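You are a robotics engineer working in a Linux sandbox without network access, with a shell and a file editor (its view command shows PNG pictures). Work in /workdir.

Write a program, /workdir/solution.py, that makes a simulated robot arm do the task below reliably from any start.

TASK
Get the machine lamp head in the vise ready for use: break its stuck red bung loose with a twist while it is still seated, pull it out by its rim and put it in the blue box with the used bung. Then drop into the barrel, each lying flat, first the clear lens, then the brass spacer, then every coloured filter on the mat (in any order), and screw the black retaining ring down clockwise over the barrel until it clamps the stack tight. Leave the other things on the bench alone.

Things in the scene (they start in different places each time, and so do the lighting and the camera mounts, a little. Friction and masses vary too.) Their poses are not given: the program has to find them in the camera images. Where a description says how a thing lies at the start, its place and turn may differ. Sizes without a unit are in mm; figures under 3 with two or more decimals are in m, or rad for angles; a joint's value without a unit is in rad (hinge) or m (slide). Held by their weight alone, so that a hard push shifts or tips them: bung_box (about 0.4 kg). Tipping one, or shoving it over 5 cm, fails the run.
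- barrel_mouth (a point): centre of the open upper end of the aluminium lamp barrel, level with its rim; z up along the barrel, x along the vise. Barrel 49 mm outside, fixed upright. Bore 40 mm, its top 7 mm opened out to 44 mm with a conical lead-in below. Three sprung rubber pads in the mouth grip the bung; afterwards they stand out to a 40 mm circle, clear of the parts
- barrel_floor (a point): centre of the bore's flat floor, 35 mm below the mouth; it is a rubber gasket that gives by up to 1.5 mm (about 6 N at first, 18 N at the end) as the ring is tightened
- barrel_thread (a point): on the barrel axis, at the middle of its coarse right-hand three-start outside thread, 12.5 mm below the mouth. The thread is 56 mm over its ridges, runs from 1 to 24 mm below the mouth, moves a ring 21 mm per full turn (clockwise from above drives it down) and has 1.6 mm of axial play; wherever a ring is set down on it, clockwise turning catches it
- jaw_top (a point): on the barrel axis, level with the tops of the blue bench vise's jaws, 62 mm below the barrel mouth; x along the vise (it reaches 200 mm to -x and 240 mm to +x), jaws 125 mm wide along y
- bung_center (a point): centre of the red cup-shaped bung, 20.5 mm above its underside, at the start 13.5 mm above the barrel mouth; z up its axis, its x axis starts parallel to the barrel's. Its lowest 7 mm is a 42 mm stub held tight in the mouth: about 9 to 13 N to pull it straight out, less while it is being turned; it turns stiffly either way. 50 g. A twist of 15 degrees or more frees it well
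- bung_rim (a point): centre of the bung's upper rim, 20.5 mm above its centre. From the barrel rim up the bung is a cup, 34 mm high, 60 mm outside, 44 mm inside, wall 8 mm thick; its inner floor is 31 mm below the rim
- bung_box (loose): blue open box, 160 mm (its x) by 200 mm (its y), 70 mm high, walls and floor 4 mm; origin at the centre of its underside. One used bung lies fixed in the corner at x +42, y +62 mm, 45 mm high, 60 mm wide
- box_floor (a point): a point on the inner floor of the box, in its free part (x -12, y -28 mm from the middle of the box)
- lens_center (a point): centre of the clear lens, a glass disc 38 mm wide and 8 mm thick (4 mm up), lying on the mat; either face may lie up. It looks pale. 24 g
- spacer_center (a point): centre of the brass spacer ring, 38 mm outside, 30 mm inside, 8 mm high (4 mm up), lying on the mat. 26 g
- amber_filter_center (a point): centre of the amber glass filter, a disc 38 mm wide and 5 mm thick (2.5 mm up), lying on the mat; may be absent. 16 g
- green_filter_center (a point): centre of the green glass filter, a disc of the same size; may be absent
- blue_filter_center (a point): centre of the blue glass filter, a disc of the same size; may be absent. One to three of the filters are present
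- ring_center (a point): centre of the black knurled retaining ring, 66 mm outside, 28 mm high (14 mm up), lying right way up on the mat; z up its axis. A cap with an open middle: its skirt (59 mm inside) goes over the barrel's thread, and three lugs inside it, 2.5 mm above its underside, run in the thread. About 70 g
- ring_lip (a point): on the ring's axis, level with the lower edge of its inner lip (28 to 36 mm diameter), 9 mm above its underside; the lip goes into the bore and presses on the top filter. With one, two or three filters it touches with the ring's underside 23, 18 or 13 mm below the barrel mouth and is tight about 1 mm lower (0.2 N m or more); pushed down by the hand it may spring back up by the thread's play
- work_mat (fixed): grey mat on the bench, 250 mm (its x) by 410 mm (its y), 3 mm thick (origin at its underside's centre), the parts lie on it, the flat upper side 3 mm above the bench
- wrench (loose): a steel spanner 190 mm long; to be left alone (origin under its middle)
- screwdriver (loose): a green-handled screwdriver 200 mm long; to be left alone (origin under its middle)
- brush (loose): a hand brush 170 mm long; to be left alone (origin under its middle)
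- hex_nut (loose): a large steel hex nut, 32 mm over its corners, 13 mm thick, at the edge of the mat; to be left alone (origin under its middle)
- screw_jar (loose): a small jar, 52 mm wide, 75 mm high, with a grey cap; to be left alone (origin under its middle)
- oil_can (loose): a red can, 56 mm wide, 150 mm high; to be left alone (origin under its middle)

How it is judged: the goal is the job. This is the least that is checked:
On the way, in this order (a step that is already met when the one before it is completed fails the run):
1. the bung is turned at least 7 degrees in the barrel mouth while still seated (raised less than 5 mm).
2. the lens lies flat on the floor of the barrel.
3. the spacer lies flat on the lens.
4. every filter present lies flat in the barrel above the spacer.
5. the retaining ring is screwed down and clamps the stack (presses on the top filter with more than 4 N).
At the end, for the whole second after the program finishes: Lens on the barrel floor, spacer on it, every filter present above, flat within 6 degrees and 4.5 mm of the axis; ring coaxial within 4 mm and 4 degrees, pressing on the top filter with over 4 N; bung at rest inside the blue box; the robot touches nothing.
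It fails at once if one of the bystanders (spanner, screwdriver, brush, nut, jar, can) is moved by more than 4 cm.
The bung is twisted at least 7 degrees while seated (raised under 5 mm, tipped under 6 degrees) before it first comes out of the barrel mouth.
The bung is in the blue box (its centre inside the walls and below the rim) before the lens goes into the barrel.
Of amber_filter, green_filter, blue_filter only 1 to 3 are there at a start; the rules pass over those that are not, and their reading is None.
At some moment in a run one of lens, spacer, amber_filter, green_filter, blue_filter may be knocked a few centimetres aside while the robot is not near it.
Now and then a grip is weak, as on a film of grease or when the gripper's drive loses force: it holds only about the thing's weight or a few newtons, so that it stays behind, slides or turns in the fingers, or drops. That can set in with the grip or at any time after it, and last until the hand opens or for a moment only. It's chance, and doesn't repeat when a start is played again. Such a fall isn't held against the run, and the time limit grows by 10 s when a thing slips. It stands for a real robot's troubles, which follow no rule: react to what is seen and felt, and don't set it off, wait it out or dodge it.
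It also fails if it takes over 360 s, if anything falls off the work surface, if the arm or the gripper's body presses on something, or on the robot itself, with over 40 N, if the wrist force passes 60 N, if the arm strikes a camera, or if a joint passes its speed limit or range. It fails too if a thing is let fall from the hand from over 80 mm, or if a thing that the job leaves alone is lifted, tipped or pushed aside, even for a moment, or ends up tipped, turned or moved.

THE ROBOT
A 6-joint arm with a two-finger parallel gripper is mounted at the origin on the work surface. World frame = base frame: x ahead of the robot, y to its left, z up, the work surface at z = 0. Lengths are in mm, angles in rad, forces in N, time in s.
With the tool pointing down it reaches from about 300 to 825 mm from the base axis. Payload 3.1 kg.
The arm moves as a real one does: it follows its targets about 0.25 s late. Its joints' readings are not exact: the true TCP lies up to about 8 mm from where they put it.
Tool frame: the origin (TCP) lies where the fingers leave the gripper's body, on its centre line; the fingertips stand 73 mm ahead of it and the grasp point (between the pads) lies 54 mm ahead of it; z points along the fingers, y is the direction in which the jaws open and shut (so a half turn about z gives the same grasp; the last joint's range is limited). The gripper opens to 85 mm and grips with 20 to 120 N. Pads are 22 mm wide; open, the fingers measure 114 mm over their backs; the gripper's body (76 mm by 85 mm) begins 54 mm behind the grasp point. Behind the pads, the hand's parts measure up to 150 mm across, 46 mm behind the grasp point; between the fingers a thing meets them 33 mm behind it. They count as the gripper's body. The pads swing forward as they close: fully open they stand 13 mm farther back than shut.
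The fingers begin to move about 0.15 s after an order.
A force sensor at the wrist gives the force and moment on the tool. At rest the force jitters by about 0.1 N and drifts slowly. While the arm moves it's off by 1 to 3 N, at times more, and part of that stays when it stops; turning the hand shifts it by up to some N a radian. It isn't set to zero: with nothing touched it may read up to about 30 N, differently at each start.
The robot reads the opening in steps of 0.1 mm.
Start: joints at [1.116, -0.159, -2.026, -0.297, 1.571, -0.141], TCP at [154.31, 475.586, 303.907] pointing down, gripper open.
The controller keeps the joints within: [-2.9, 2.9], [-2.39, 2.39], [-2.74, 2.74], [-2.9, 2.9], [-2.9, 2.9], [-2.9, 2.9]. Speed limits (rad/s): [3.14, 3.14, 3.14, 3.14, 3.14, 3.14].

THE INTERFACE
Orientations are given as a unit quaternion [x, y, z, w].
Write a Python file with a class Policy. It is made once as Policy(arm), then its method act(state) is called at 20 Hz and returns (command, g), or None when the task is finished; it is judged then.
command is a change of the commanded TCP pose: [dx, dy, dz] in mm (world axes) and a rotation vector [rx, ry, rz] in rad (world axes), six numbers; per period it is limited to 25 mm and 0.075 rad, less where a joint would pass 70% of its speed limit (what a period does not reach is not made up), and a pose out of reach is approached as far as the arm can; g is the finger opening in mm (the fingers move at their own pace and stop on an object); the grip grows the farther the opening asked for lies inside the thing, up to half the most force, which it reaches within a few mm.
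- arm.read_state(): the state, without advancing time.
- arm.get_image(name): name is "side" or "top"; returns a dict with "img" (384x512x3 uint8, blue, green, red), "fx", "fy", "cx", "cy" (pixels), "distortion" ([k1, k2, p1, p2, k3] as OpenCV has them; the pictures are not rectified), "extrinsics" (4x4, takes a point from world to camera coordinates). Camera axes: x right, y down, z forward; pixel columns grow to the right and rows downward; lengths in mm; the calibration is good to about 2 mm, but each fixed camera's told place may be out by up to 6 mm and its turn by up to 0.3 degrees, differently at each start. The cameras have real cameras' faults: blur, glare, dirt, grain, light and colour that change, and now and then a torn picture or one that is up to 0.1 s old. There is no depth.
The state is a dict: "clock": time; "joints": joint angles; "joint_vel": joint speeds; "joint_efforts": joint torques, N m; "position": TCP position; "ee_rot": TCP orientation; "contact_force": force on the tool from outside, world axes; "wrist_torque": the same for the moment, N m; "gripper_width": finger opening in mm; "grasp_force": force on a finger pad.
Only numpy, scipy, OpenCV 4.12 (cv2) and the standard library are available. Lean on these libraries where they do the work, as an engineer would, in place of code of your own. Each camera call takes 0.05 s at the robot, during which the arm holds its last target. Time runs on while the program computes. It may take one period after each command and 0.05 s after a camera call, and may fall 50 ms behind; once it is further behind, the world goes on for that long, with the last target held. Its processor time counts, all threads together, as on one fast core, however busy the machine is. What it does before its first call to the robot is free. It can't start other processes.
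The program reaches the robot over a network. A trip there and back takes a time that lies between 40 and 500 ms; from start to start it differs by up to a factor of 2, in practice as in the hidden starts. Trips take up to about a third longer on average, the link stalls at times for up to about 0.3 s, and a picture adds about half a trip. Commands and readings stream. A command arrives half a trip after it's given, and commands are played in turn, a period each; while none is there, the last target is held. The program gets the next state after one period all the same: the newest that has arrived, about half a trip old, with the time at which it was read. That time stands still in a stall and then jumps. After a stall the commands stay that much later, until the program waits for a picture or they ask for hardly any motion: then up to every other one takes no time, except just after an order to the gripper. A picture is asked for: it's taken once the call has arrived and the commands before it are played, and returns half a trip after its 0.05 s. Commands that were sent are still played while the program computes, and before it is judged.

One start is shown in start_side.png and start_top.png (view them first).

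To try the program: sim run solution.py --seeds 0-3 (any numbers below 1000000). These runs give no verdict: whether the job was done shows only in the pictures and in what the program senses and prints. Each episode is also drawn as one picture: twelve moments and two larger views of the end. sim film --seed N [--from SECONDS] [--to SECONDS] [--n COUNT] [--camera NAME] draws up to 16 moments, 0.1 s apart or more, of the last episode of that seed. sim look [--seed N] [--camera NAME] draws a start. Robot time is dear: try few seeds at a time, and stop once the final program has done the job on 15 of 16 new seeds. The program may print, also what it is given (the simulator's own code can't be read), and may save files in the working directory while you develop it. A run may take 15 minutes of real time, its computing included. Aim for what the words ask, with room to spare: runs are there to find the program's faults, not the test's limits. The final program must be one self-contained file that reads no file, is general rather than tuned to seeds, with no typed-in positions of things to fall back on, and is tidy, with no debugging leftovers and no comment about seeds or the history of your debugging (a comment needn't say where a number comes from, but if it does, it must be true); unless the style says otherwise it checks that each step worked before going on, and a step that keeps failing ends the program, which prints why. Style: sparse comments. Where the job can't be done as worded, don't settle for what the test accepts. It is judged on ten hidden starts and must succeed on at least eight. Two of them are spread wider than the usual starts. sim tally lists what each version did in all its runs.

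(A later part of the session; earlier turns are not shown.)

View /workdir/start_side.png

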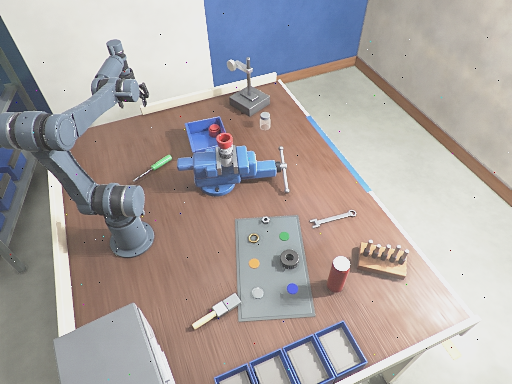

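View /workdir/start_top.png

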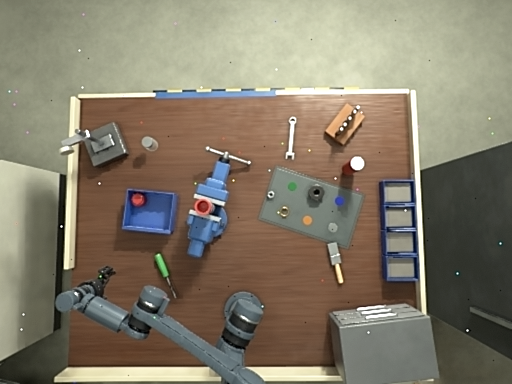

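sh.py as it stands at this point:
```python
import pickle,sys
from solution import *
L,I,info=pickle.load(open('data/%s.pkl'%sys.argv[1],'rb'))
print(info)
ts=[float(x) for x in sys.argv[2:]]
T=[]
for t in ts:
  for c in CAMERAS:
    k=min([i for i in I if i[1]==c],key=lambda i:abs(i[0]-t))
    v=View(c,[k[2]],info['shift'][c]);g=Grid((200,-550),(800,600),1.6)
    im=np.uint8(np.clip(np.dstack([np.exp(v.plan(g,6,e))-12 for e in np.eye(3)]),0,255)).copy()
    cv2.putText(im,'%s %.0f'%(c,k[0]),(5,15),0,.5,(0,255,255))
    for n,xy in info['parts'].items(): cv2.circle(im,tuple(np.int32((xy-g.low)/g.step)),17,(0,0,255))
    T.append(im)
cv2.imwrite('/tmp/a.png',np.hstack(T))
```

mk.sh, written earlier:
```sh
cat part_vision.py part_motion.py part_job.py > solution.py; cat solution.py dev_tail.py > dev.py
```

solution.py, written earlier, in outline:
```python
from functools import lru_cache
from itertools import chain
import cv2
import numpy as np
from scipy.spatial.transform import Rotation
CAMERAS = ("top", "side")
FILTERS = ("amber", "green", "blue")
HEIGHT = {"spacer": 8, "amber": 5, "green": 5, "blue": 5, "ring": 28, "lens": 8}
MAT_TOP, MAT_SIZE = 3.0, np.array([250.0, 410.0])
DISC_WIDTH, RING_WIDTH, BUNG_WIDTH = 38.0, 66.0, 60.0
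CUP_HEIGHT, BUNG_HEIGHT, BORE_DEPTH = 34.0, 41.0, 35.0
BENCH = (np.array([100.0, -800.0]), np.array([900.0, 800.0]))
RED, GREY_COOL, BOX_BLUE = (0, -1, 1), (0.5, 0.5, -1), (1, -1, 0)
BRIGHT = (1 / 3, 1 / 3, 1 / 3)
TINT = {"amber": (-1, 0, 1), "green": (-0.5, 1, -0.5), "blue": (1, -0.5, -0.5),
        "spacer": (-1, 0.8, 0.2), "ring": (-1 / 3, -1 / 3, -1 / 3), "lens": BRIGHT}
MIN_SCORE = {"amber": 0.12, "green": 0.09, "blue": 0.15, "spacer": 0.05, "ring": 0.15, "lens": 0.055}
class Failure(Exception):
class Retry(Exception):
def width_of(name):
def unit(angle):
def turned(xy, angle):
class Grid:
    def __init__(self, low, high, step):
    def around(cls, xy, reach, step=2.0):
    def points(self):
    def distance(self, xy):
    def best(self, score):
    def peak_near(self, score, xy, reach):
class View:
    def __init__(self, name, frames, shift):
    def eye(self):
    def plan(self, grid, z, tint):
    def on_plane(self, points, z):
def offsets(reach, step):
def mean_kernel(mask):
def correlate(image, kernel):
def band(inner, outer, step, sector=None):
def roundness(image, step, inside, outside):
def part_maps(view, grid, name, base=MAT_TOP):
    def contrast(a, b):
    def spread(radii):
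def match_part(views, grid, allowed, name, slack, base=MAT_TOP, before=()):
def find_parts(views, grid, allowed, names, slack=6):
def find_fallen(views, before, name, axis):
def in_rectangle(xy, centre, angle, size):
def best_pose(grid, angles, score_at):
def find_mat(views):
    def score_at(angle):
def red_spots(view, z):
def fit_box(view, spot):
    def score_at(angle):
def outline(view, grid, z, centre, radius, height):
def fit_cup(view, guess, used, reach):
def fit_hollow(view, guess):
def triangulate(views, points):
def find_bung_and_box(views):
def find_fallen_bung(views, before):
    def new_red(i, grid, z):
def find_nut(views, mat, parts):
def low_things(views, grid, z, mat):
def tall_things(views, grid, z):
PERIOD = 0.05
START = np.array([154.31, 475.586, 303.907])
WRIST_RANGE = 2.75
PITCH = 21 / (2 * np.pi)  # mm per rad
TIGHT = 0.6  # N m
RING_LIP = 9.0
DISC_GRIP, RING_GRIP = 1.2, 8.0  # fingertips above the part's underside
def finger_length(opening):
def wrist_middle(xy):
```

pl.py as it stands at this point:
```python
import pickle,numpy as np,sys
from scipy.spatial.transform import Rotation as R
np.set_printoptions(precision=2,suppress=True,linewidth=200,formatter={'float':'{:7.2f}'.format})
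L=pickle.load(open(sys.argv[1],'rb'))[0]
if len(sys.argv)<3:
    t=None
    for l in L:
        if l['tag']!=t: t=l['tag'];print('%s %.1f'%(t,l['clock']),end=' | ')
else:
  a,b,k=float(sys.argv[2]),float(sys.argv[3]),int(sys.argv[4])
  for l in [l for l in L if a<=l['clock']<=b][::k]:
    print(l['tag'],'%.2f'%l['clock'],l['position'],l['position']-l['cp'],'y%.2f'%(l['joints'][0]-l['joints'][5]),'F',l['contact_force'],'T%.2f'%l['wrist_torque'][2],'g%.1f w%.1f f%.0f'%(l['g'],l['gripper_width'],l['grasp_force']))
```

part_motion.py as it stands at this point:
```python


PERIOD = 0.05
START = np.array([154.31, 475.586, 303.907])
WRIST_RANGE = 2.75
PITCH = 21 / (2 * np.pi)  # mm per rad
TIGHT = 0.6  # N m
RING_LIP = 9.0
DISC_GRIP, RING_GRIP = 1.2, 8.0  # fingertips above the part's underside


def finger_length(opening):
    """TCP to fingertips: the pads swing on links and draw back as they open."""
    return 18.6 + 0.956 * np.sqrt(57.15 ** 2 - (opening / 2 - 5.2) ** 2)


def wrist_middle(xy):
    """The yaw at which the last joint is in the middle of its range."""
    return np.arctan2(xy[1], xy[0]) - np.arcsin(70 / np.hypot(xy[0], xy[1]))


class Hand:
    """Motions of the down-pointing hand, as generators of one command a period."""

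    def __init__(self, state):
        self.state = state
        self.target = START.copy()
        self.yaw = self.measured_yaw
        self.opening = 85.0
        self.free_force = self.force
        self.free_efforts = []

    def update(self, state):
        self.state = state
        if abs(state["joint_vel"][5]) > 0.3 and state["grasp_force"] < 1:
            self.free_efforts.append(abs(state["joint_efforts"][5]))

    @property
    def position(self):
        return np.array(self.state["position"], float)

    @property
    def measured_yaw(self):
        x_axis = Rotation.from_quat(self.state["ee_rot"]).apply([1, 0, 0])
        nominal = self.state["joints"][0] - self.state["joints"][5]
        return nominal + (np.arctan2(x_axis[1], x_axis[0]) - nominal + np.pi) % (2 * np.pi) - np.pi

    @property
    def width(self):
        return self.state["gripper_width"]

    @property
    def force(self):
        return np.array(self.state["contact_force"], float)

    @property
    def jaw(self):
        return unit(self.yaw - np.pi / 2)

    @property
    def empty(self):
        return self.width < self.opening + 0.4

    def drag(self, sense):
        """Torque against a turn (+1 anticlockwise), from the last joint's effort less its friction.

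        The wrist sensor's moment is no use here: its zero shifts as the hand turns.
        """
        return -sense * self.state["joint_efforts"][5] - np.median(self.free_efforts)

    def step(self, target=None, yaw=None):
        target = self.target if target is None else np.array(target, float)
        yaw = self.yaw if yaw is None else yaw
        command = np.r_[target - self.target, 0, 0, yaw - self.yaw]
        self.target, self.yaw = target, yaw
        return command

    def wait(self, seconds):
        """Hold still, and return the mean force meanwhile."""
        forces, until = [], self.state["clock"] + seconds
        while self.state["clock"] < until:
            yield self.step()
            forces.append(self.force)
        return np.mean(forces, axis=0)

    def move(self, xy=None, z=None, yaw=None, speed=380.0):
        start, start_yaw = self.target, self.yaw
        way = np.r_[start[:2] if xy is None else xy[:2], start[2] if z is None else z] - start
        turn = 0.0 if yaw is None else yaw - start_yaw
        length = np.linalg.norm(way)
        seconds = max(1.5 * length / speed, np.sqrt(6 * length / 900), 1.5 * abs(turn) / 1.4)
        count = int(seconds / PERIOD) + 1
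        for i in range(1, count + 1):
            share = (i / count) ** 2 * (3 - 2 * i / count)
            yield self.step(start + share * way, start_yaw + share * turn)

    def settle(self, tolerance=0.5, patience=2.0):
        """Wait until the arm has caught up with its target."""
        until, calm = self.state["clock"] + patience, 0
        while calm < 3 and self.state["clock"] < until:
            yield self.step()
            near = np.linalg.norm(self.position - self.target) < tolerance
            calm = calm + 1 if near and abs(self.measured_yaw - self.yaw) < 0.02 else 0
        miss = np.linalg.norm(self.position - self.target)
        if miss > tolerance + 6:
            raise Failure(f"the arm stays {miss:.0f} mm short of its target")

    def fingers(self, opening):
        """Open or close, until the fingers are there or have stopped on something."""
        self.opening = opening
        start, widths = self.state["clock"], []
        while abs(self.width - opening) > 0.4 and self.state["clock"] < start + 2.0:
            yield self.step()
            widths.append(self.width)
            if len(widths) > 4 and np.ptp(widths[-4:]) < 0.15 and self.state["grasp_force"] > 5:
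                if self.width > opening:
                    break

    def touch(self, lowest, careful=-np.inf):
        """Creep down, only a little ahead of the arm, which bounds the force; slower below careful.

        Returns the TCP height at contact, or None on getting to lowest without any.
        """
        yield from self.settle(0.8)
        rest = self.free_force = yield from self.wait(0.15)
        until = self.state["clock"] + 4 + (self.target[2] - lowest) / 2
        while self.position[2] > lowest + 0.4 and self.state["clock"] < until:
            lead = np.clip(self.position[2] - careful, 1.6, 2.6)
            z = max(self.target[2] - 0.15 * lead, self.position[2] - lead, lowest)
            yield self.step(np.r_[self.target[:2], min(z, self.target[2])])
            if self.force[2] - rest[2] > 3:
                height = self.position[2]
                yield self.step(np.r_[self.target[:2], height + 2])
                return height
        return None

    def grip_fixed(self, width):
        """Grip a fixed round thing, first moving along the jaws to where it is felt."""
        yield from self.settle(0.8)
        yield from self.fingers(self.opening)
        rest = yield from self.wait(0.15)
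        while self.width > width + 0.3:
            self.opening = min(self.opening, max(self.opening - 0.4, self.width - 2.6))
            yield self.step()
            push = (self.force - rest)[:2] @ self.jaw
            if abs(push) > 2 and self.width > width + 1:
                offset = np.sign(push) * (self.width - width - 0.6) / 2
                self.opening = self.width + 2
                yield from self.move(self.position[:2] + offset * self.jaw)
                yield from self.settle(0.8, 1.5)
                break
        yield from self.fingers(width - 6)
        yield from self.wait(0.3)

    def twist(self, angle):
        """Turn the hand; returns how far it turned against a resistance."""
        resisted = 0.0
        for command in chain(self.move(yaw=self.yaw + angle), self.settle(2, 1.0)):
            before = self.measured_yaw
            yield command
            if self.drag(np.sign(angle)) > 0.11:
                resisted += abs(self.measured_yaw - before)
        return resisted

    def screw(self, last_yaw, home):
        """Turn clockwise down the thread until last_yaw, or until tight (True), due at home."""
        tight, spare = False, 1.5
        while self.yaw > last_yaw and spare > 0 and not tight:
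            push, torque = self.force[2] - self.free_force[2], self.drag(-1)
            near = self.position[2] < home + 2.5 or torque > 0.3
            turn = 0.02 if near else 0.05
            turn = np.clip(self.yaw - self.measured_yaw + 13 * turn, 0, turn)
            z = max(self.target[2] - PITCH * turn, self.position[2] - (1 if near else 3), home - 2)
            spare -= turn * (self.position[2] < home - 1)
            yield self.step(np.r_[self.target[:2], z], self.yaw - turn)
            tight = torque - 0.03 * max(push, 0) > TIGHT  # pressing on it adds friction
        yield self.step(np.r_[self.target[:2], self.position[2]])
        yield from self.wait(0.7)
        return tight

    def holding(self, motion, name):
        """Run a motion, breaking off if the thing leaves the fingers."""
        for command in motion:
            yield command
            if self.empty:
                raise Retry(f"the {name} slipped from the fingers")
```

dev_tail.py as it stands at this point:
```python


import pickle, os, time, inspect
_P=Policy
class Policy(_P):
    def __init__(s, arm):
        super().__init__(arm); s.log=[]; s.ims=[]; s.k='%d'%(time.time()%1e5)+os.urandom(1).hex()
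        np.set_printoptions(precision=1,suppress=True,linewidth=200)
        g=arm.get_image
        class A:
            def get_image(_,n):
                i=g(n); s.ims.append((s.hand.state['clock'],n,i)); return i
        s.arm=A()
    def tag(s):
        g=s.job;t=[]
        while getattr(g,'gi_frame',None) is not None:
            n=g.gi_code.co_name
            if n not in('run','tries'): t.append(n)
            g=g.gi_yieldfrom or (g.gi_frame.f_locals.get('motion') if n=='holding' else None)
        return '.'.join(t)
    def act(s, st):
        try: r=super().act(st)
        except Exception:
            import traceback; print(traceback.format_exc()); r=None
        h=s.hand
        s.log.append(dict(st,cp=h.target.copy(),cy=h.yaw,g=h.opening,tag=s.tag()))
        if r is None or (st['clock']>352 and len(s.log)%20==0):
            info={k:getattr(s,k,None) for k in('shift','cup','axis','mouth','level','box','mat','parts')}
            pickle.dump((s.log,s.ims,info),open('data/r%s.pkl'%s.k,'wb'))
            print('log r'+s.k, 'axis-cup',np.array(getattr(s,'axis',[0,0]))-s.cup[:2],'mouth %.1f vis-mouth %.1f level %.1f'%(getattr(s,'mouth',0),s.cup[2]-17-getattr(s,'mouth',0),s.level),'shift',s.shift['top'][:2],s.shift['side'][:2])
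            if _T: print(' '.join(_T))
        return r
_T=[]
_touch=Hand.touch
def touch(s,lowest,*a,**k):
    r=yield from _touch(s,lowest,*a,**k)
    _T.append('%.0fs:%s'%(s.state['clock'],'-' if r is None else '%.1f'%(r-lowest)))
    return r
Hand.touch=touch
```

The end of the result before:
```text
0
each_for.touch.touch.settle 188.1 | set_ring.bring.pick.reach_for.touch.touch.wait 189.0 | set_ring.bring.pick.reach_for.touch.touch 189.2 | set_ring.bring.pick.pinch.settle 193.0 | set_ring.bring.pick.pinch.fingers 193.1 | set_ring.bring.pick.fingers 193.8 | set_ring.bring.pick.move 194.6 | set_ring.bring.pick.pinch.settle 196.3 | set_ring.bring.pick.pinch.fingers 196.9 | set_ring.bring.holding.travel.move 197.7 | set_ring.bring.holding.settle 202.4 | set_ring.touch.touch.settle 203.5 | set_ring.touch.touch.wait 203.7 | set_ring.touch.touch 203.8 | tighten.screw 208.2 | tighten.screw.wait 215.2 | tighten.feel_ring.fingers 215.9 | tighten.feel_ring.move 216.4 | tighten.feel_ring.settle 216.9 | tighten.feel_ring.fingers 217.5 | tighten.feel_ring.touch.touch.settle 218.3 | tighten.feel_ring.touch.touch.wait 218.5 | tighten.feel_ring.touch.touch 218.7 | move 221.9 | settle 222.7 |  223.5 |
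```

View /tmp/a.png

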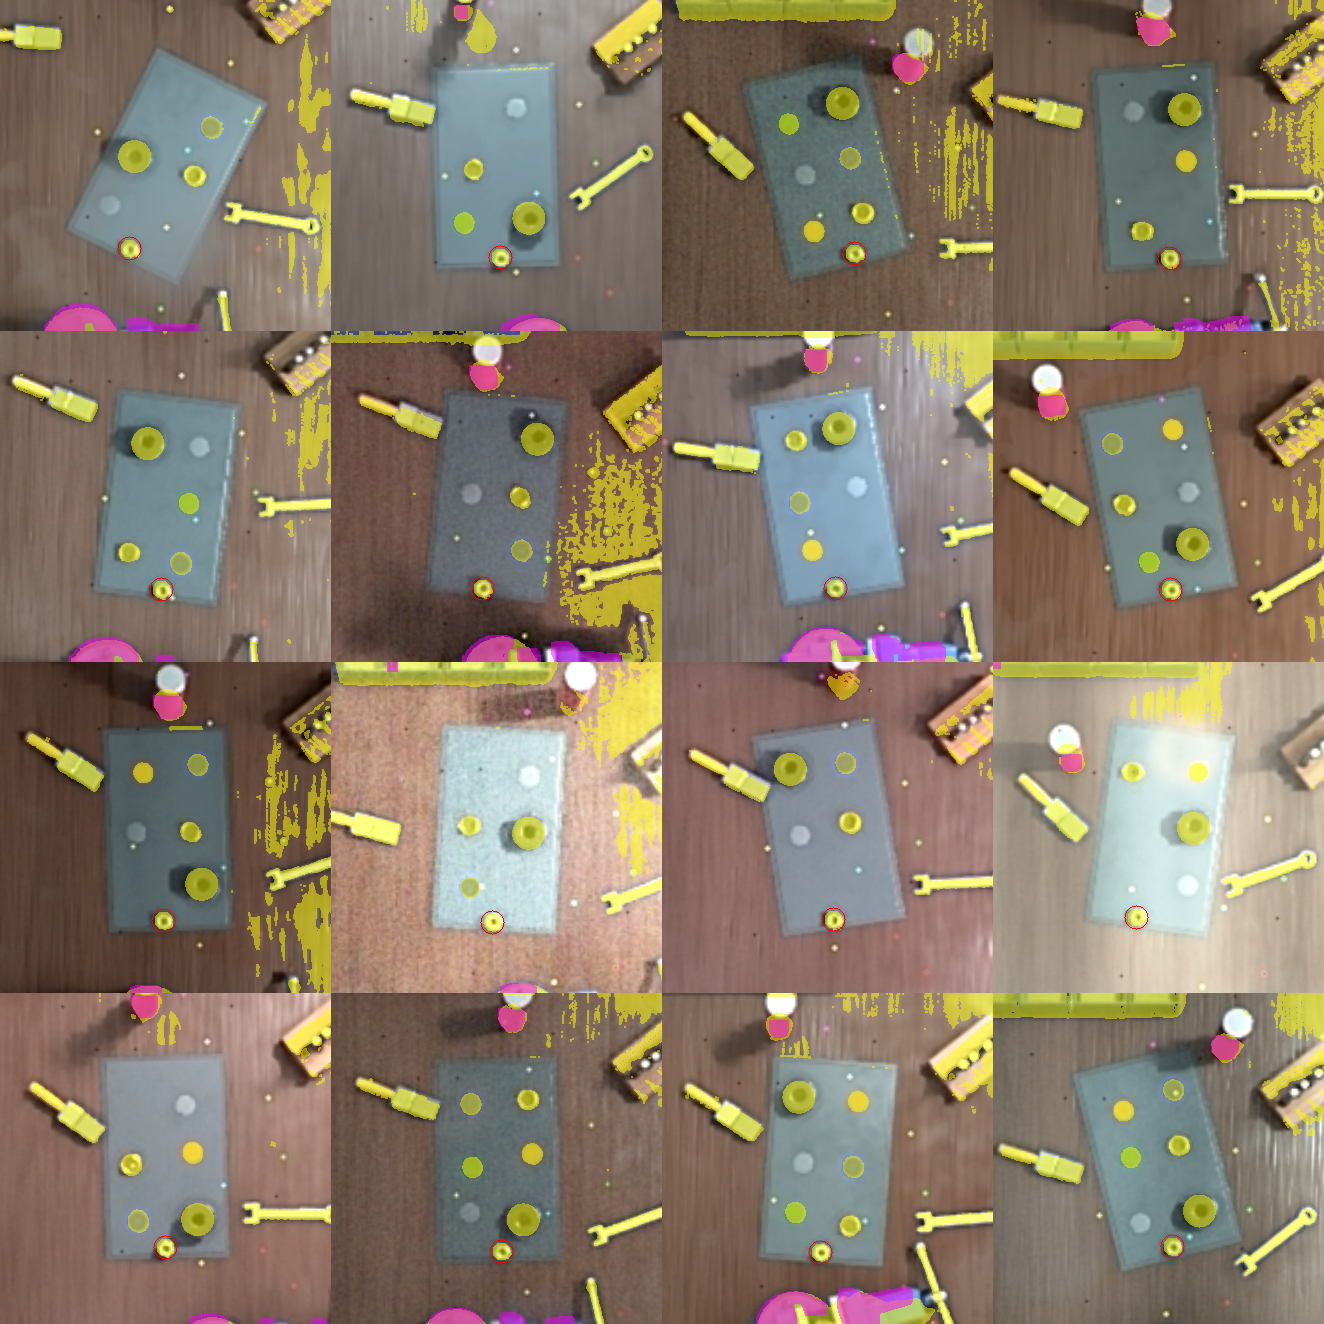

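```bash
cd /workdir; sed -i "s/'T%.2f'%l\['wrist_torque'\]\[2\]/'T%.2f E%.2f'%(l['wrist_torque'][2],l['joint_efforts'][5])/; s/print(l\['tag'\],/print(l['tag'][-14:],/" pl.py; python3 pl.py data/r2258802.pkl 207.5 216.5 4;  python3 pl.py data/r2258802.pkl 220.8 222.3 3
```

```text
ng.touch.touch 207.56 [ 480.52   89.83  280.92] [   0.00   -0.14    2.60] y2.79 F [   0.78   -6.19   -1.78] T-0.05 E-0.87 g60.0 w64.7 f69
ng.touch.touch 207.75 [ 480.52   89.83  279.97] [   0.00   -0.14    2.60] y2.79 F [   0.89   -5.87   -1.53] T-0.03 E-0.87 g60.0 w64.7 f69
ng.touch.touch 207.96 [ 480.52   89.84  278.95] [   0.00   -0.13    2.60] y2.79 F [   0.83   -6.03   -1.45] T-0.03 E-0.87 g60.0 w64.7 f69
ng.touch.touch 208.14 [ 480.69   89.86  278.49] [   0.17   -0.11    2.60] y2.79 F [   0.70   -5.67    0.65] T-0.01 E-0.87 g60.0 w64.7 f69
tighten.screw 208.36 [ 480.98   89.98  278.25] [   0.46    0.01   -1.67] y2.79 F [   0.08   -6.05    4.68] T-0.04 E-0.88 g60.0 w64.7 f69
tighten.screw 208.56 [ 481.17   90.08  278.18] [   0.65    0.10   -1.07] y2.79 F [   0.03   -5.92    6.04] T-0.06 E-0.60 g60.0 w64.7 f70
tighten.screw 208.76 [ 481.01   89.19  278.01] [   0.49   -0.78   -0.57] y2.72 F [  -1.04   -6.77    8.48] T0.05 E1.02 g60.0 w64.7 f70
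tighten.screw 208.96 [ 480.65   88.91  277.46] [   0.13   -1.06   -0.46] y2.57 F [  -3.62   -8.27    7.67] T0.20 E1.20 g60.0 w64.7 f70
tighten.screw 209.16 [ 480.52   88.74  277.04] [   0.01   -1.23   -0.20] y2.37 F [  -2.88   -7.61    3.26] T0.17 E1.09 g60.0 w64.7 f69
tighten.screw 209.35 [ 480.46   89.03  276.75] [  -0.06   -0.95    0.17] y2.18 F [   0.58   -4.17   -0.99] T0.11 E0.99 g60.0 w64.7 f69
tighten.screw 209.56 [ 480.42   89.06  276.67] [  -0.09   -0.91    0.77] y1.98 F [   0.97   -5.43   -1.63] T0.16 E0.98 g60.0 w64.7 f69
tighten.screw 209.76 [ 480.42   89.08  276.65] [  -0.10   -0.89    1.41] y1.78 F [   0.60   -5.47   -0.68] T0.19 E0.97 g60.0 w64.7 f69
tighten.screw 209.93 [ 480.26   89.17  275.61] [  -0.25   -0.80    1.04] y1.61 F [   0.60   -5.91   -1.23] T0.20 E0.95 g60.0 w64.7 f69
tighten.screw 210.16 [ 480.25   89.18  274.79] [  -0.27   -0.80    0.89] y1.38 F [   0.59   -5.81   -1.03] T0.22 E0.95 g60.0 w64.7 f69
tighten.screw 210.35 [ 480.26   89.21  274.16] [  -0.26   -0.76    0.93] y1.18 F [   1.67   -4.76   -1.78] T0.23 E0.97 g60.0 w64.7 f69
tighten.screw 210.55 [ 480.25   89.20  273.48] [  -0.27   -0.78    0.92] y0.98 F [   0.38   -5.32   -1.27] T0.22 E0.98 g60.0 w64.7 f69
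tighten.screw 210.75 [ 480.25   89.20  272.81] [  -0.27   -0.78    0.92] y0.78 F [   2.32   -6.17   -1.97] T0.22 E0.96 g60.0 w64.7 f69
tighten.screw 210.95 [ 480.25   89.20  272.14] [  -0.27   -0.78    0.91] y0.58 F [   1.42   -5.23   -1.38] T0.18 E0.99 g60.0 w64.7 f69
tighten.screw 211.16 [ 480.25   89.20  271.45] [  -0.27   -0.77    0.89] y0.38 F [   1.05   -6.00   -1.44] T0.15 E0.98 g60.0 w64.7 f69
tighten.screw 211.36 [ 480.25   89.20  270.79] [  -0.27   -0.77    0.90] y0.18 F [   1.80   -5.65   -1.65] T0.10 E0.97 g60.0 w64.7 f69
tighten.screw 211.56 [ 480.25   89.20  270.11] [  -0.27   -0.77    0.89] y-0.02 F [   2.11   -4.63   -1.04] T0.07 E0.98 g60.0 w64.7 f69
tighten.screw 211.73 [ 480.25   89.20  269.53] [  -0.27   -0.77    0.98] y-0.20 F [   0.96   -6.22   -1.69] T0.03 E0.98 g60.0 w64.7 f69
tighten.screw 211.97 [ 480.25   89.20  268.75] [  -0.27   -0.77    0.86] y-0.43 F [   0.84   -5.40   -2.52] T-0.01 E0.96 g60.0 w64.7 f69
tighten.screw 212.15 [ 480.25   89.20  268.13] [  -0.27   -0.77    0.92] y-0.62 F [   1.01   -5.57   -2.67] T-0.07 E0.96 g60.0 w64.7 f69
tighten.screw 212.36 [ 480.25   89.20  267.44] [  -0.27   -0.77    0.39] y-0.82 F [   1.69   -5.90   -2.56] T-0.11 E0.99 g60.0 w64.7 f69
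tighten.screw 212.54 [ 480.33   89.19  267.01] [  -0.19   -0.78    0.09] y-1.01 F [   1.86   -6.17   -0.49] T-0.16 E0.96 g60.0 w64.7 f69
tighten.screw 212.75 [ 480.48   89.19  266.93] [  -0.04   -0.78    0.27] y-1.15 F [   1.41   -6.29   -0.07] T-0.18 E0.90 g60.0 w64.7 f69
tighten.screw 212.97 [ 480.49   89.20  266.81] [  -0.03   -0.77    0.42] y-1.21 F [   1.68   -5.92   -0.20] T-0.17 E0.96 g60.0 w64.7 f69
tighten.screw 213.13 [ 480.50   89.23  266.68] [  -0.02   -0.74    0.56] y-1.27 F [   1.22   -6.35   -0.11] T-0.16 E0.97 g60.0 w64.7 f69
tighten.screw 213.35 [ 480.51   89.37  266.49] [  -0.01   -0.60    0.63] y-1.35 F [   0.87   -5.98    0.33] T-0.16 E0.99 g60.0 w64.7 f69
tighten.screw 213.53 [ 480.53   89.64  266.31] [   0.01   -0.33    0.72] y-1.42 F [   0.81   -5.51    1.16] T-0.16 E1.03 g60.0 w64.7 f69
tighten.screw 213.76 [ 480.58   89.90  266.07] [   0.06   -0.07    0.75] y-1.51 F [   1.96   -5.86    0.37] T-0.11 E1.06 g60.0 w64.7 f69
tighten.screw 213.96 [ 480.61   89.94  265.93] [   0.09   -0.03    0.88] y-1.59 F [   2.61   -5.87   -0.22] T-0.10 E1.10 g60.0 w64.7 f69
tighten.screw 214.16 [ 480.59   90.00  265.72] [   0.08    0.02    0.93] y-1.67 F [   1.43   -6.65    0.55] T-0.07 E1.12 g60.0 w64.7 f69
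tighten.screw 214.35 [ 480.67   90.05  265.51] [   0.16    0.08    0.99] y-1.75 F [   2.72   -6.14    0.89] T-0.05 E1.13 g60.0 w64.7 f69
tighten.screw 214.56 [ 480.72   90.03  265.32] [   0.20    0.06    1.00] y-1.83 F [   1.89   -6.40    1.64] T0.07 E1.29 g60.0 w64.7 f69
tighten.screw 214.77 [ 480.79   90.05  265.20] [   0.27    0.08    1.00] y-1.91 F [   2.25   -6.86    1.56] T0.29 E1.57 g60.0 w64.7 f69
tighten.screw 214.95 [ 480.85   90.07  265.34] [   0.34    0.09    1.00] y-1.99 F [  -0.26   -6.85    0.84] T0.06 E1.19 g60.0 w64.7 f69
ten.screw.wait 215.15 [ 480.88   90.00  265.14] [   0.36    0.03   -0.06] y-2.06 F [   4.76   -5.84   -0.85] T0.55 E1.84 g60.0 w64.7 f69
ten.screw.wait 215.35 [ 480.84   89.95  265.02] [   0.33   -0.02   -0.18] y-2.14 F [   5.11   -6.73   -0.12] T0.82 E2.16 g60.0 w64.7 f69
ten.screw.wait 215.57 [ 480.95   89.45  265.07] [   0.43   -0.52   -0.13] y-2.21 F [   9.88   -5.79   -3.63] T0.45 E1.69 g60.0 w64.7 f69
ten.screw.wait 215.76 [ 481.00   89.22  265.04] [   0.48   -0.76   -0.16] y-2.24 F [  11.99   -5.27   -5.19] T0.06 E1.24 g60.0 w64.7 f68
l_ring.fingers 215.95 [ 481.00   89.13  265.04] [   0.48   -0.84   -0.15] y-2.24 F [  11.56   -5.42   -5.13] T0.02 E1.23 g80.0 w64.7 f68
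l_ring.fingers 216.17 [ 481.00   89.10  265.04] [   0.48   -0.87   -0.16] y-2.24 F [  11.59   -5.27   -4.94] T-0.05 E1.11 g80.0 w64.7 f68
l_ring.fingers 216.36 [ 480.80   89.01  264.89] [   0.28   -0.96   -0.30] y-2.24 F [   0.97   -6.22   -0.05] T-0.25 E0.91 g80.0 w79.1 f0
ng.touch.touch 220.82 [ 480.45   90.18  291.74] [  -0.06    0.21    2.60] y-2.25 F [   0.95   -6.31   -0.79] T-0.26 E0.91 g44.0 w44.0 f0
ng.touch.touch 220.96 [ 480.45   90.18  291.00] [  -0.07    0.21    2.60] y-2.25 F [   1.03   -6.44   -1.36] T-0.25 E0.93 g44.0 w44.0 f0
ng.touch.touch 221.10 [ 480.46   90.18  290.34] [  -0.06    0.21    2.60] y-2.25 F [   1.17   -6.28   -0.75] T-0.25 E0.94 g44.0 w44.0 f0
ng.touch.touch 221.26 [ 480.45   90.18  289.56] [  -0.06    0.21    2.60] y-2.25 F [   1.29   -6.13   -0.97] T-0.26 E0.93 g44.0 w44.0 f0
ng.touch.touch 221.41 [ 480.45   90.18  288.80] [  -0.06    0.21    2.60] y-2.25 F [   1.47   -6.10   -1.07] T-0.25 E0.93 g44.0 w44.0 f0
ng.touch.touch 221.54 [ 480.47   90.19  288.20] [  -0.05    0.22    2.60] y-2.25 F [   1.39   -6.09   -0.83] T-0.26 E0.91 g44.0 w44.0 f0
ng.touch.touch 221.62 [ 480.51   90.18  287.90] [  -0.00    0.21    2.60] y-2.25 F [   0.84   -6.24   -0.41] T-0.24 E0.93 g44.0 w44.0 f0
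ng.touch.touch 221.62 [ 480.51   90.18  287.90] [  -0.00    0.21    2.60] y-2.25 F [   0.84   -6.24   -0.41] T-0.24 E0.93 g44.0 w44.0 f0
move 222.01 [ 480.61   90.17  286.58] [   0.09    0.20   -6.12] y-2.25 F [  -0.76   -6.63    3.16] T-0.28 E0.92 g44.0 w44.0 f2
move 222.14 [ 480.63   90.16  286.36] [   0.12    0.19  -23.20] y-2.25 F [  -0.80   -6.49    4.07] T-0.26 E0.91 g44.0 w44.0 f2
move 222.30 [ 480.66   90.14  286.13] [   0.14    0.17  -46.69] y-2.25 F [  -1.21   -6.69    4.67] T-0.25 E0.94 g44.0 w44.0 f2
```

```bash
cd /workdir; python3 - <<'E'
s=open('part_motion.py').read()
s=s.replace("TIGHT = 0.6 ","TIGHT = 0.38 ").replace("turn = 0.02 if near else 0.05","turn = 0.016 if near else 0.05").replace("torque > 0.3\n","torque > 0.28\n").replace("home + 2.5","home + 2")
open('part_motion.py','w').write(s)
E
sh mk.sh; cp dev.py dev2.py; cat >> dev2.py <<'E'
_Q=Policy
class Policy(_Q):
    def tighten(s):
        yield from super().tighten()
        h=s.hand; y=h.yaw
        yield from h.move(z=h.target[2]+8); yield from h.wait(8)
        top=yield from s.feel_ring(12); print('top again',top)
        yield from h.move(z=h.target[2]+3); yield from h.fingers(85)
        yield from h.move(z=s.mouth+top+1-28+8+finger_length(66)); yield from s.pinch('ring'); yield from h.wait(.5)
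        o=[]
        for sg,n in((1,100),(-1,125)):
          for i in range(n):
            yield h.step(h.target+[0,0,sg*PITCH*.012],h.yaw+sg*.012)
            if i%5==4:o.append('%.2f:%.2f/%.0f'%(h.measured_yaw-y,h.drag(sg),h.force[2]-h.free_force[2]))
          o.append('\n')
        print(' '.join(o)); yield from h.wait(.6); yield from h.fingers(85)
E
sim run dev2.py --seeds 4
```

```text
seed 4: stopped at 209.02 s: the force at the wrist passed 60 N (209.02 s, 3.52 s of it while the program computed)
  peaks (forces smoothed over 0.04 s; joint_speed as a share of its limit): {'wrist_N': 60.69, 'joint_speed': 0.45}
  printed:
    top again 2.601269412816066
seed 4 drawn, picture: /workdir/pics/film_28_4.png
1 run
```

```bash
cd /workdir; sim film --seed 4 --from 194 --to 209 --n 16 --camera side
```

```text
picture: /workdir/pics/part_0_4.png
```

View /workdir/pics/part_0_4.png

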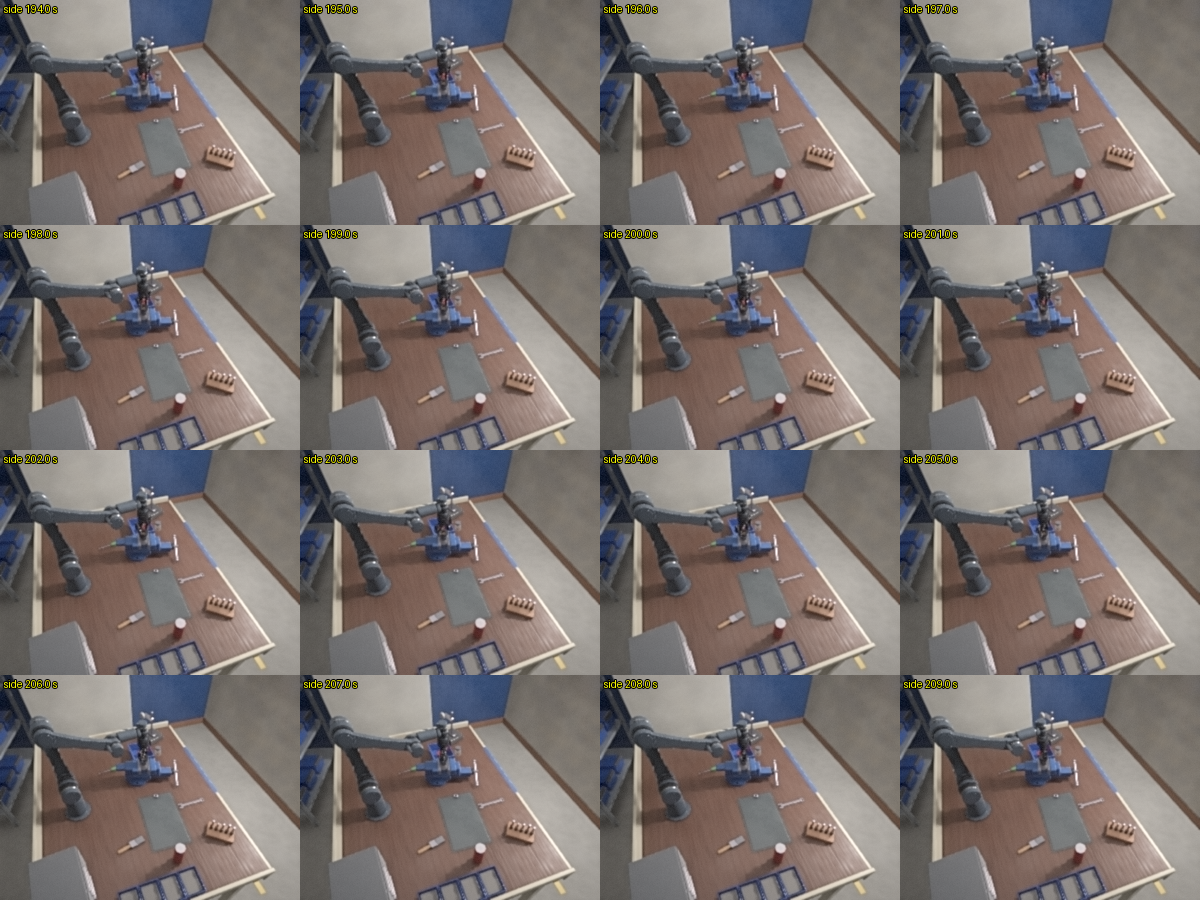

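```bash
cd /workdir; python3 - <<'E'
s=open('dev_tail.py').read()
s=s.replace("        if r is None or","""        if not hasattr(s,'f'): s.f=open('data/s%s.pkl'%s.k,'wb'); print('log',s.k)
        pickle.dump(s.log[-1],s.f); s.f.flush()
        if r is None or""")
open('dev_tail.py','w').write(s)
s=open('pl.py').read()
s=s.replace("L=pickle.load(open(sys.argv[1],'rb'))[0]","""L=[];f=open(sys.argv[1],'rb')
try:
    while 1: L.append(pickle.load(f))
except EOFError: pass
if type(L[0]) is tuple: L=L[0][0]""")
open('pl.py','w').write(s)
E
sed -n '/^_Q=Policy/,$p' dev2.py > diag.py; sh mk.sh; cat dev.py diag.py > dev2.py; sim run dev2.py --seeds 4
```

```text
seed 4: ran (130.32 s, 2.32 s of it while the program computed)
  peaks (forces smoothed over 0.04 s; joint_speed as a share of its limit): {'wrist_N': 17.45, 'joint_speed': 0.45}
  printed:
    log 2663083
    55 s, taking the bung to the box: the bung slipped from the fingers
    73 s, taking the bung to the box: the fingers missed the fallen bung
    92 s, taking the bung to the box: the fingers missed the fallen bung
    111 s, taking the bung to the box: the fingers missed the fallen bung
    129 s, taking the bung to the box: the fingers missed the fallen bung
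    Stopped: taking the bung to the box keeps failing: the fingers missed the fallen bung
    log r2663083 axis-cup [-5.5  1.8] mouth 0.0 vis-mouth 217.8 level 1.6 shift [6.6 5.3] [4.8 5.7]
    16s:13.6 33s:- 72s:- 91s:- 110s:- 128s:-
seed 4 drawn, picture: /workdir/pics/film_29_4.png
1 run
```

```bash
cd /workdir; python3 pl.py data/r2663083.pkl 49 56 4; python3 sh.py r2663083 0 58 >/dev/null; python3 - <<'E'
import pickle
from solution import *
L,I,info=pickle.load(open('data/r2663083.pkl','rb'))
V=lambda a,b:[View(c,[i[2] for i in I if i[1]==c and a<=i[0]<=b],info['shift'][c]) for c in CAMERAS]
print(find_fallen_bung(V(55,62),V(0,1)),info['cup'])
E
```

View /tmp/a.png

```text
p_fixed.settle 49.01 [ 500.52  146.87  295.95] [  -0.15    0.15   -0.63] y-0.64 F [  -4.80    0.04   -1.57] T0.01 E-0.90 g64.0 w64.0 f0
rip_fixed.wait 49.21 [ 500.53  146.66  296.32] [  -0.14   -0.06   -0.26] y-0.64 F [  -4.93    0.36   -1.66] T-0.01 E-0.92 g64.0 w64.0 f0
ung.grip_fixed 49.41 [ 500.69  146.73  296.65] [   0.02    0.01    0.07] y-0.64 F [  -4.94    0.03   -1.28] T0.00 E-0.90 g62.4 w64.0 f0
ung.grip_fixed 49.61 [ 500.69  146.74  296.59] [   0.02    0.02    0.01] y-0.64 F [  -4.74    0.20   -1.76] T-0.01 E-0.91 g61.0 w63.6 f0
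ung.grip_fixed 49.80 [ 500.71  146.76  296.65] [   0.04    0.04    0.07] y-0.64 F [  -4.64    0.59   -1.32] T0.01 E-0.90 g59.5 w62.0 f0
ung.grip_fixed 50.01 [ 500.77  147.01  296.86] [   0.10    0.30    0.28] y-0.64 F [  -4.92    0.21   -0.53] T-0.04 E-0.94 g58.2 w60.8 f6
_fixed.fingers 50.21 [ 500.73  146.99  297.17] [   0.06    0.27    0.60] y-0.64 F [  -4.27    0.17    1.07] T-0.06 E-0.95 g54.0 w59.5 f28
_fixed.fingers 50.42 [ 500.64  146.86  297.02] [  -0.03    0.14    0.44] y-0.65 F [  -4.28    0.11   -3.51] T-0.20 E-1.13 g54.0 w59.2 f30
_fixed.fingers 50.61 [ 500.36  147.03  296.49] [  -0.31    0.32   -0.09] y-0.64 F [  -4.60    0.62   -1.77] T-0.03 E-0.92 g54.0 w60.6 f2
_fixed.fingers 50.81 [ 500.35  147.04  296.47] [  -0.32    0.33   -0.11] y-0.64 F [  -4.47    0.45   -1.63] T-0.03 E-0.92 g54.0 w60.6 f2
_fixed.fingers 51.01 [ 500.35  147.04  296.47] [  -0.32    0.32   -0.11] y-0.64 F [  -4.50    0.60   -1.68] T-0.02 E-0.92 g54.0 w60.6 f2
_fixed.fingers 51.21 [ 500.35  147.05  296.48] [  -0.32    0.33   -0.10] y-0.64 F [  -4.58    0.64   -1.82] T-0.02 E-0.91 g54.0 w60.6 f2
_fixed.fingers 51.41 [ 500.35  147.04  296.48] [  -0.32    0.33   -0.10] y-0.64 F [  -4.46    0.53   -1.66] T-0.02 E-0.93 g54.0 w60.6 f2
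_fixed.fingers 51.60 [ 500.35  147.04  296.48] [  -0.32    0.33   -0.10] y-0.64 F [  -4.62    0.56   -1.74] T-0.00 E-0.93 g54.0 w60.6 f2
_fixed.fingers 51.81 [ 500.35  147.05  296.48] [  -0.32    0.33   -0.10] y-0.64 F [  -4.61    0.48   -1.68] T-0.02 E-0.93 g54.0 w60.6 f2
_fixed.fingers 51.99 [ 500.35  147.04  296.47] [  -0.32    0.33   -0.11] y-0.64 F [  -4.69    0.55   -1.74] T-0.02 E-0.93 g54.0 w60.6 f2
rip_fixed.wait 52.21 [ 500.35  147.04  296.47] [  -0.32    0.33   -0.11] y-0.64 F [  -4.52    0.59   -1.69] T-0.02 E-0.90 g54.0 w60.6 f2
rip_fixed.wait 52.41 [ 500.35  147.04  296.47] [  -0.32    0.32   -0.11] y-0.64 F [  -4.53    0.54   -1.66] T-0.02 E-0.94 g54.0 w60.6 f2
e_bung.holding 52.61 [ 500.35  147.05  296.48] [  -0.32    0.33   -0.52] y-0.64 F [  -4.58    0.47   -1.74] T-0.01 E-0.93 g54.0 w60.6 f2
e_bung.holding 52.81 [ 500.35  147.05  296.47] [  -0.32    0.33   -2.18] y-0.64 F [  -4.50    0.48   -1.55] T-0.02 E-0.64 g54.0 w60.6 f2
e_bung.holding 53.00 [ 500.34  147.07  296.47] [  -0.33    0.35   -4.73] y-0.66 F [  -4.25    0.70   -1.36] T-0.01 E0.92 g54.0 w60.5 f1
e_bung.holding 53.21 [ 500.23  147.17  296.57] [  -0.44    0.45   -7.63] y-0.73 F [  -4.59    0.29   -1.76] T0.06 E1.01 g54.0 w60.0 f5
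e_bung.holding 53.40 [ 498.94  148.51  296.82] [  -1.73    1.79  -10.43] y-0.84 F [  -3.63    2.35   -1.92] T0.04 E0.99 g54.0 w61.1 f2
e_bung.holding 53.60 [ 499.22  148.39  300.02] [  -1.45    1.67   -9.91] y-0.98 F [  -1.16    3.73   -0.90] T0.03 E0.98 g54.0 w61.7 f2
e_bung.holding 53.81 [ 499.26  148.28  303.09] [  -1.41    1.57   -8.76] y-1.13 F [  -2.90    1.90   -3.22] T0.02 E0.97 g54.0 w61.9 f1
e_bung.holding 54.00 [ 499.26  148.24  305.60] [  -1.41    1.52   -6.98] y-1.26 F [  -0.95    1.36   -1.27] T0.04 E0.98 g54.0 w61.6 f2
e_bung.holding 54.21 [ 499.52  148.23  308.16] [  -1.15    1.51  -10.58] y-1.37 F [   0.07    1.25   -2.33] T0.06 E0.95 g54.0 w61.6 f2
e_bung.holding 54.42 [ 499.52  147.74  310.06] [  -1.15    1.02  -22.58] y-1.42 F [  -2.63    0.09   -1.45] T0.04 E0.91 g54.0 w62.9 f1
e_bung.fingers 54.61 [ 500.02  147.20  316.83] [  -0.65    0.49  -23.52] y-1.43 F [  -4.63    0.26   -2.40] T0.04 E0.89 g85.0 w54.0 f0
e_bung.fingers 54.81 [ 500.67  146.79  329.72] [   0.00    0.07  -10.63] y-1.44 F [  -4.49   -0.35   -1.67] T0.04 E0.91 g85.0 w54.0 f0
e_bung.fingers 55.01 [ 500.72  146.71  337.82] [   0.05   -0.01   -2.53] y-1.44 F [  -4.42    0.65   -1.66] T0.03 E0.90 g85.0 w72.7 f0
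ar.travel.move 55.20 [ 500.66  146.68  339.58] [  -0.01   -0.04   -7.17] y-1.44 F [  -4.41    0.20   -1.96] T0.04 E0.91 g85.0 w85.0 f0
ar.travel.move 55.41 [ 500.62  146.65  340.22] [   0.29   -0.39  -12.95] y-1.44 F [  -4.61    0.50   -1.86] T0.03 E0.91 g85.0 w85.0 f0
ar.travel.move 55.60 [ 500.70  146.67  345.49] [   8.10   -7.71   -7.68] y-1.44 F [  -4.57    0.54   -1.67] T0.02 E0.89 g85.0 w85.0 f0
ar.travel.move 55.81 [ 500.10  146.56  351.41] [  24.22  -23.70   -1.76] y-1.44 F [  -4.71    0.20   -1.39] T0.04 E-0.93 g85.0 w85.0 f0
[136. 604.  22.] [506.17550624 145.00042849 234.7559542 ]
```

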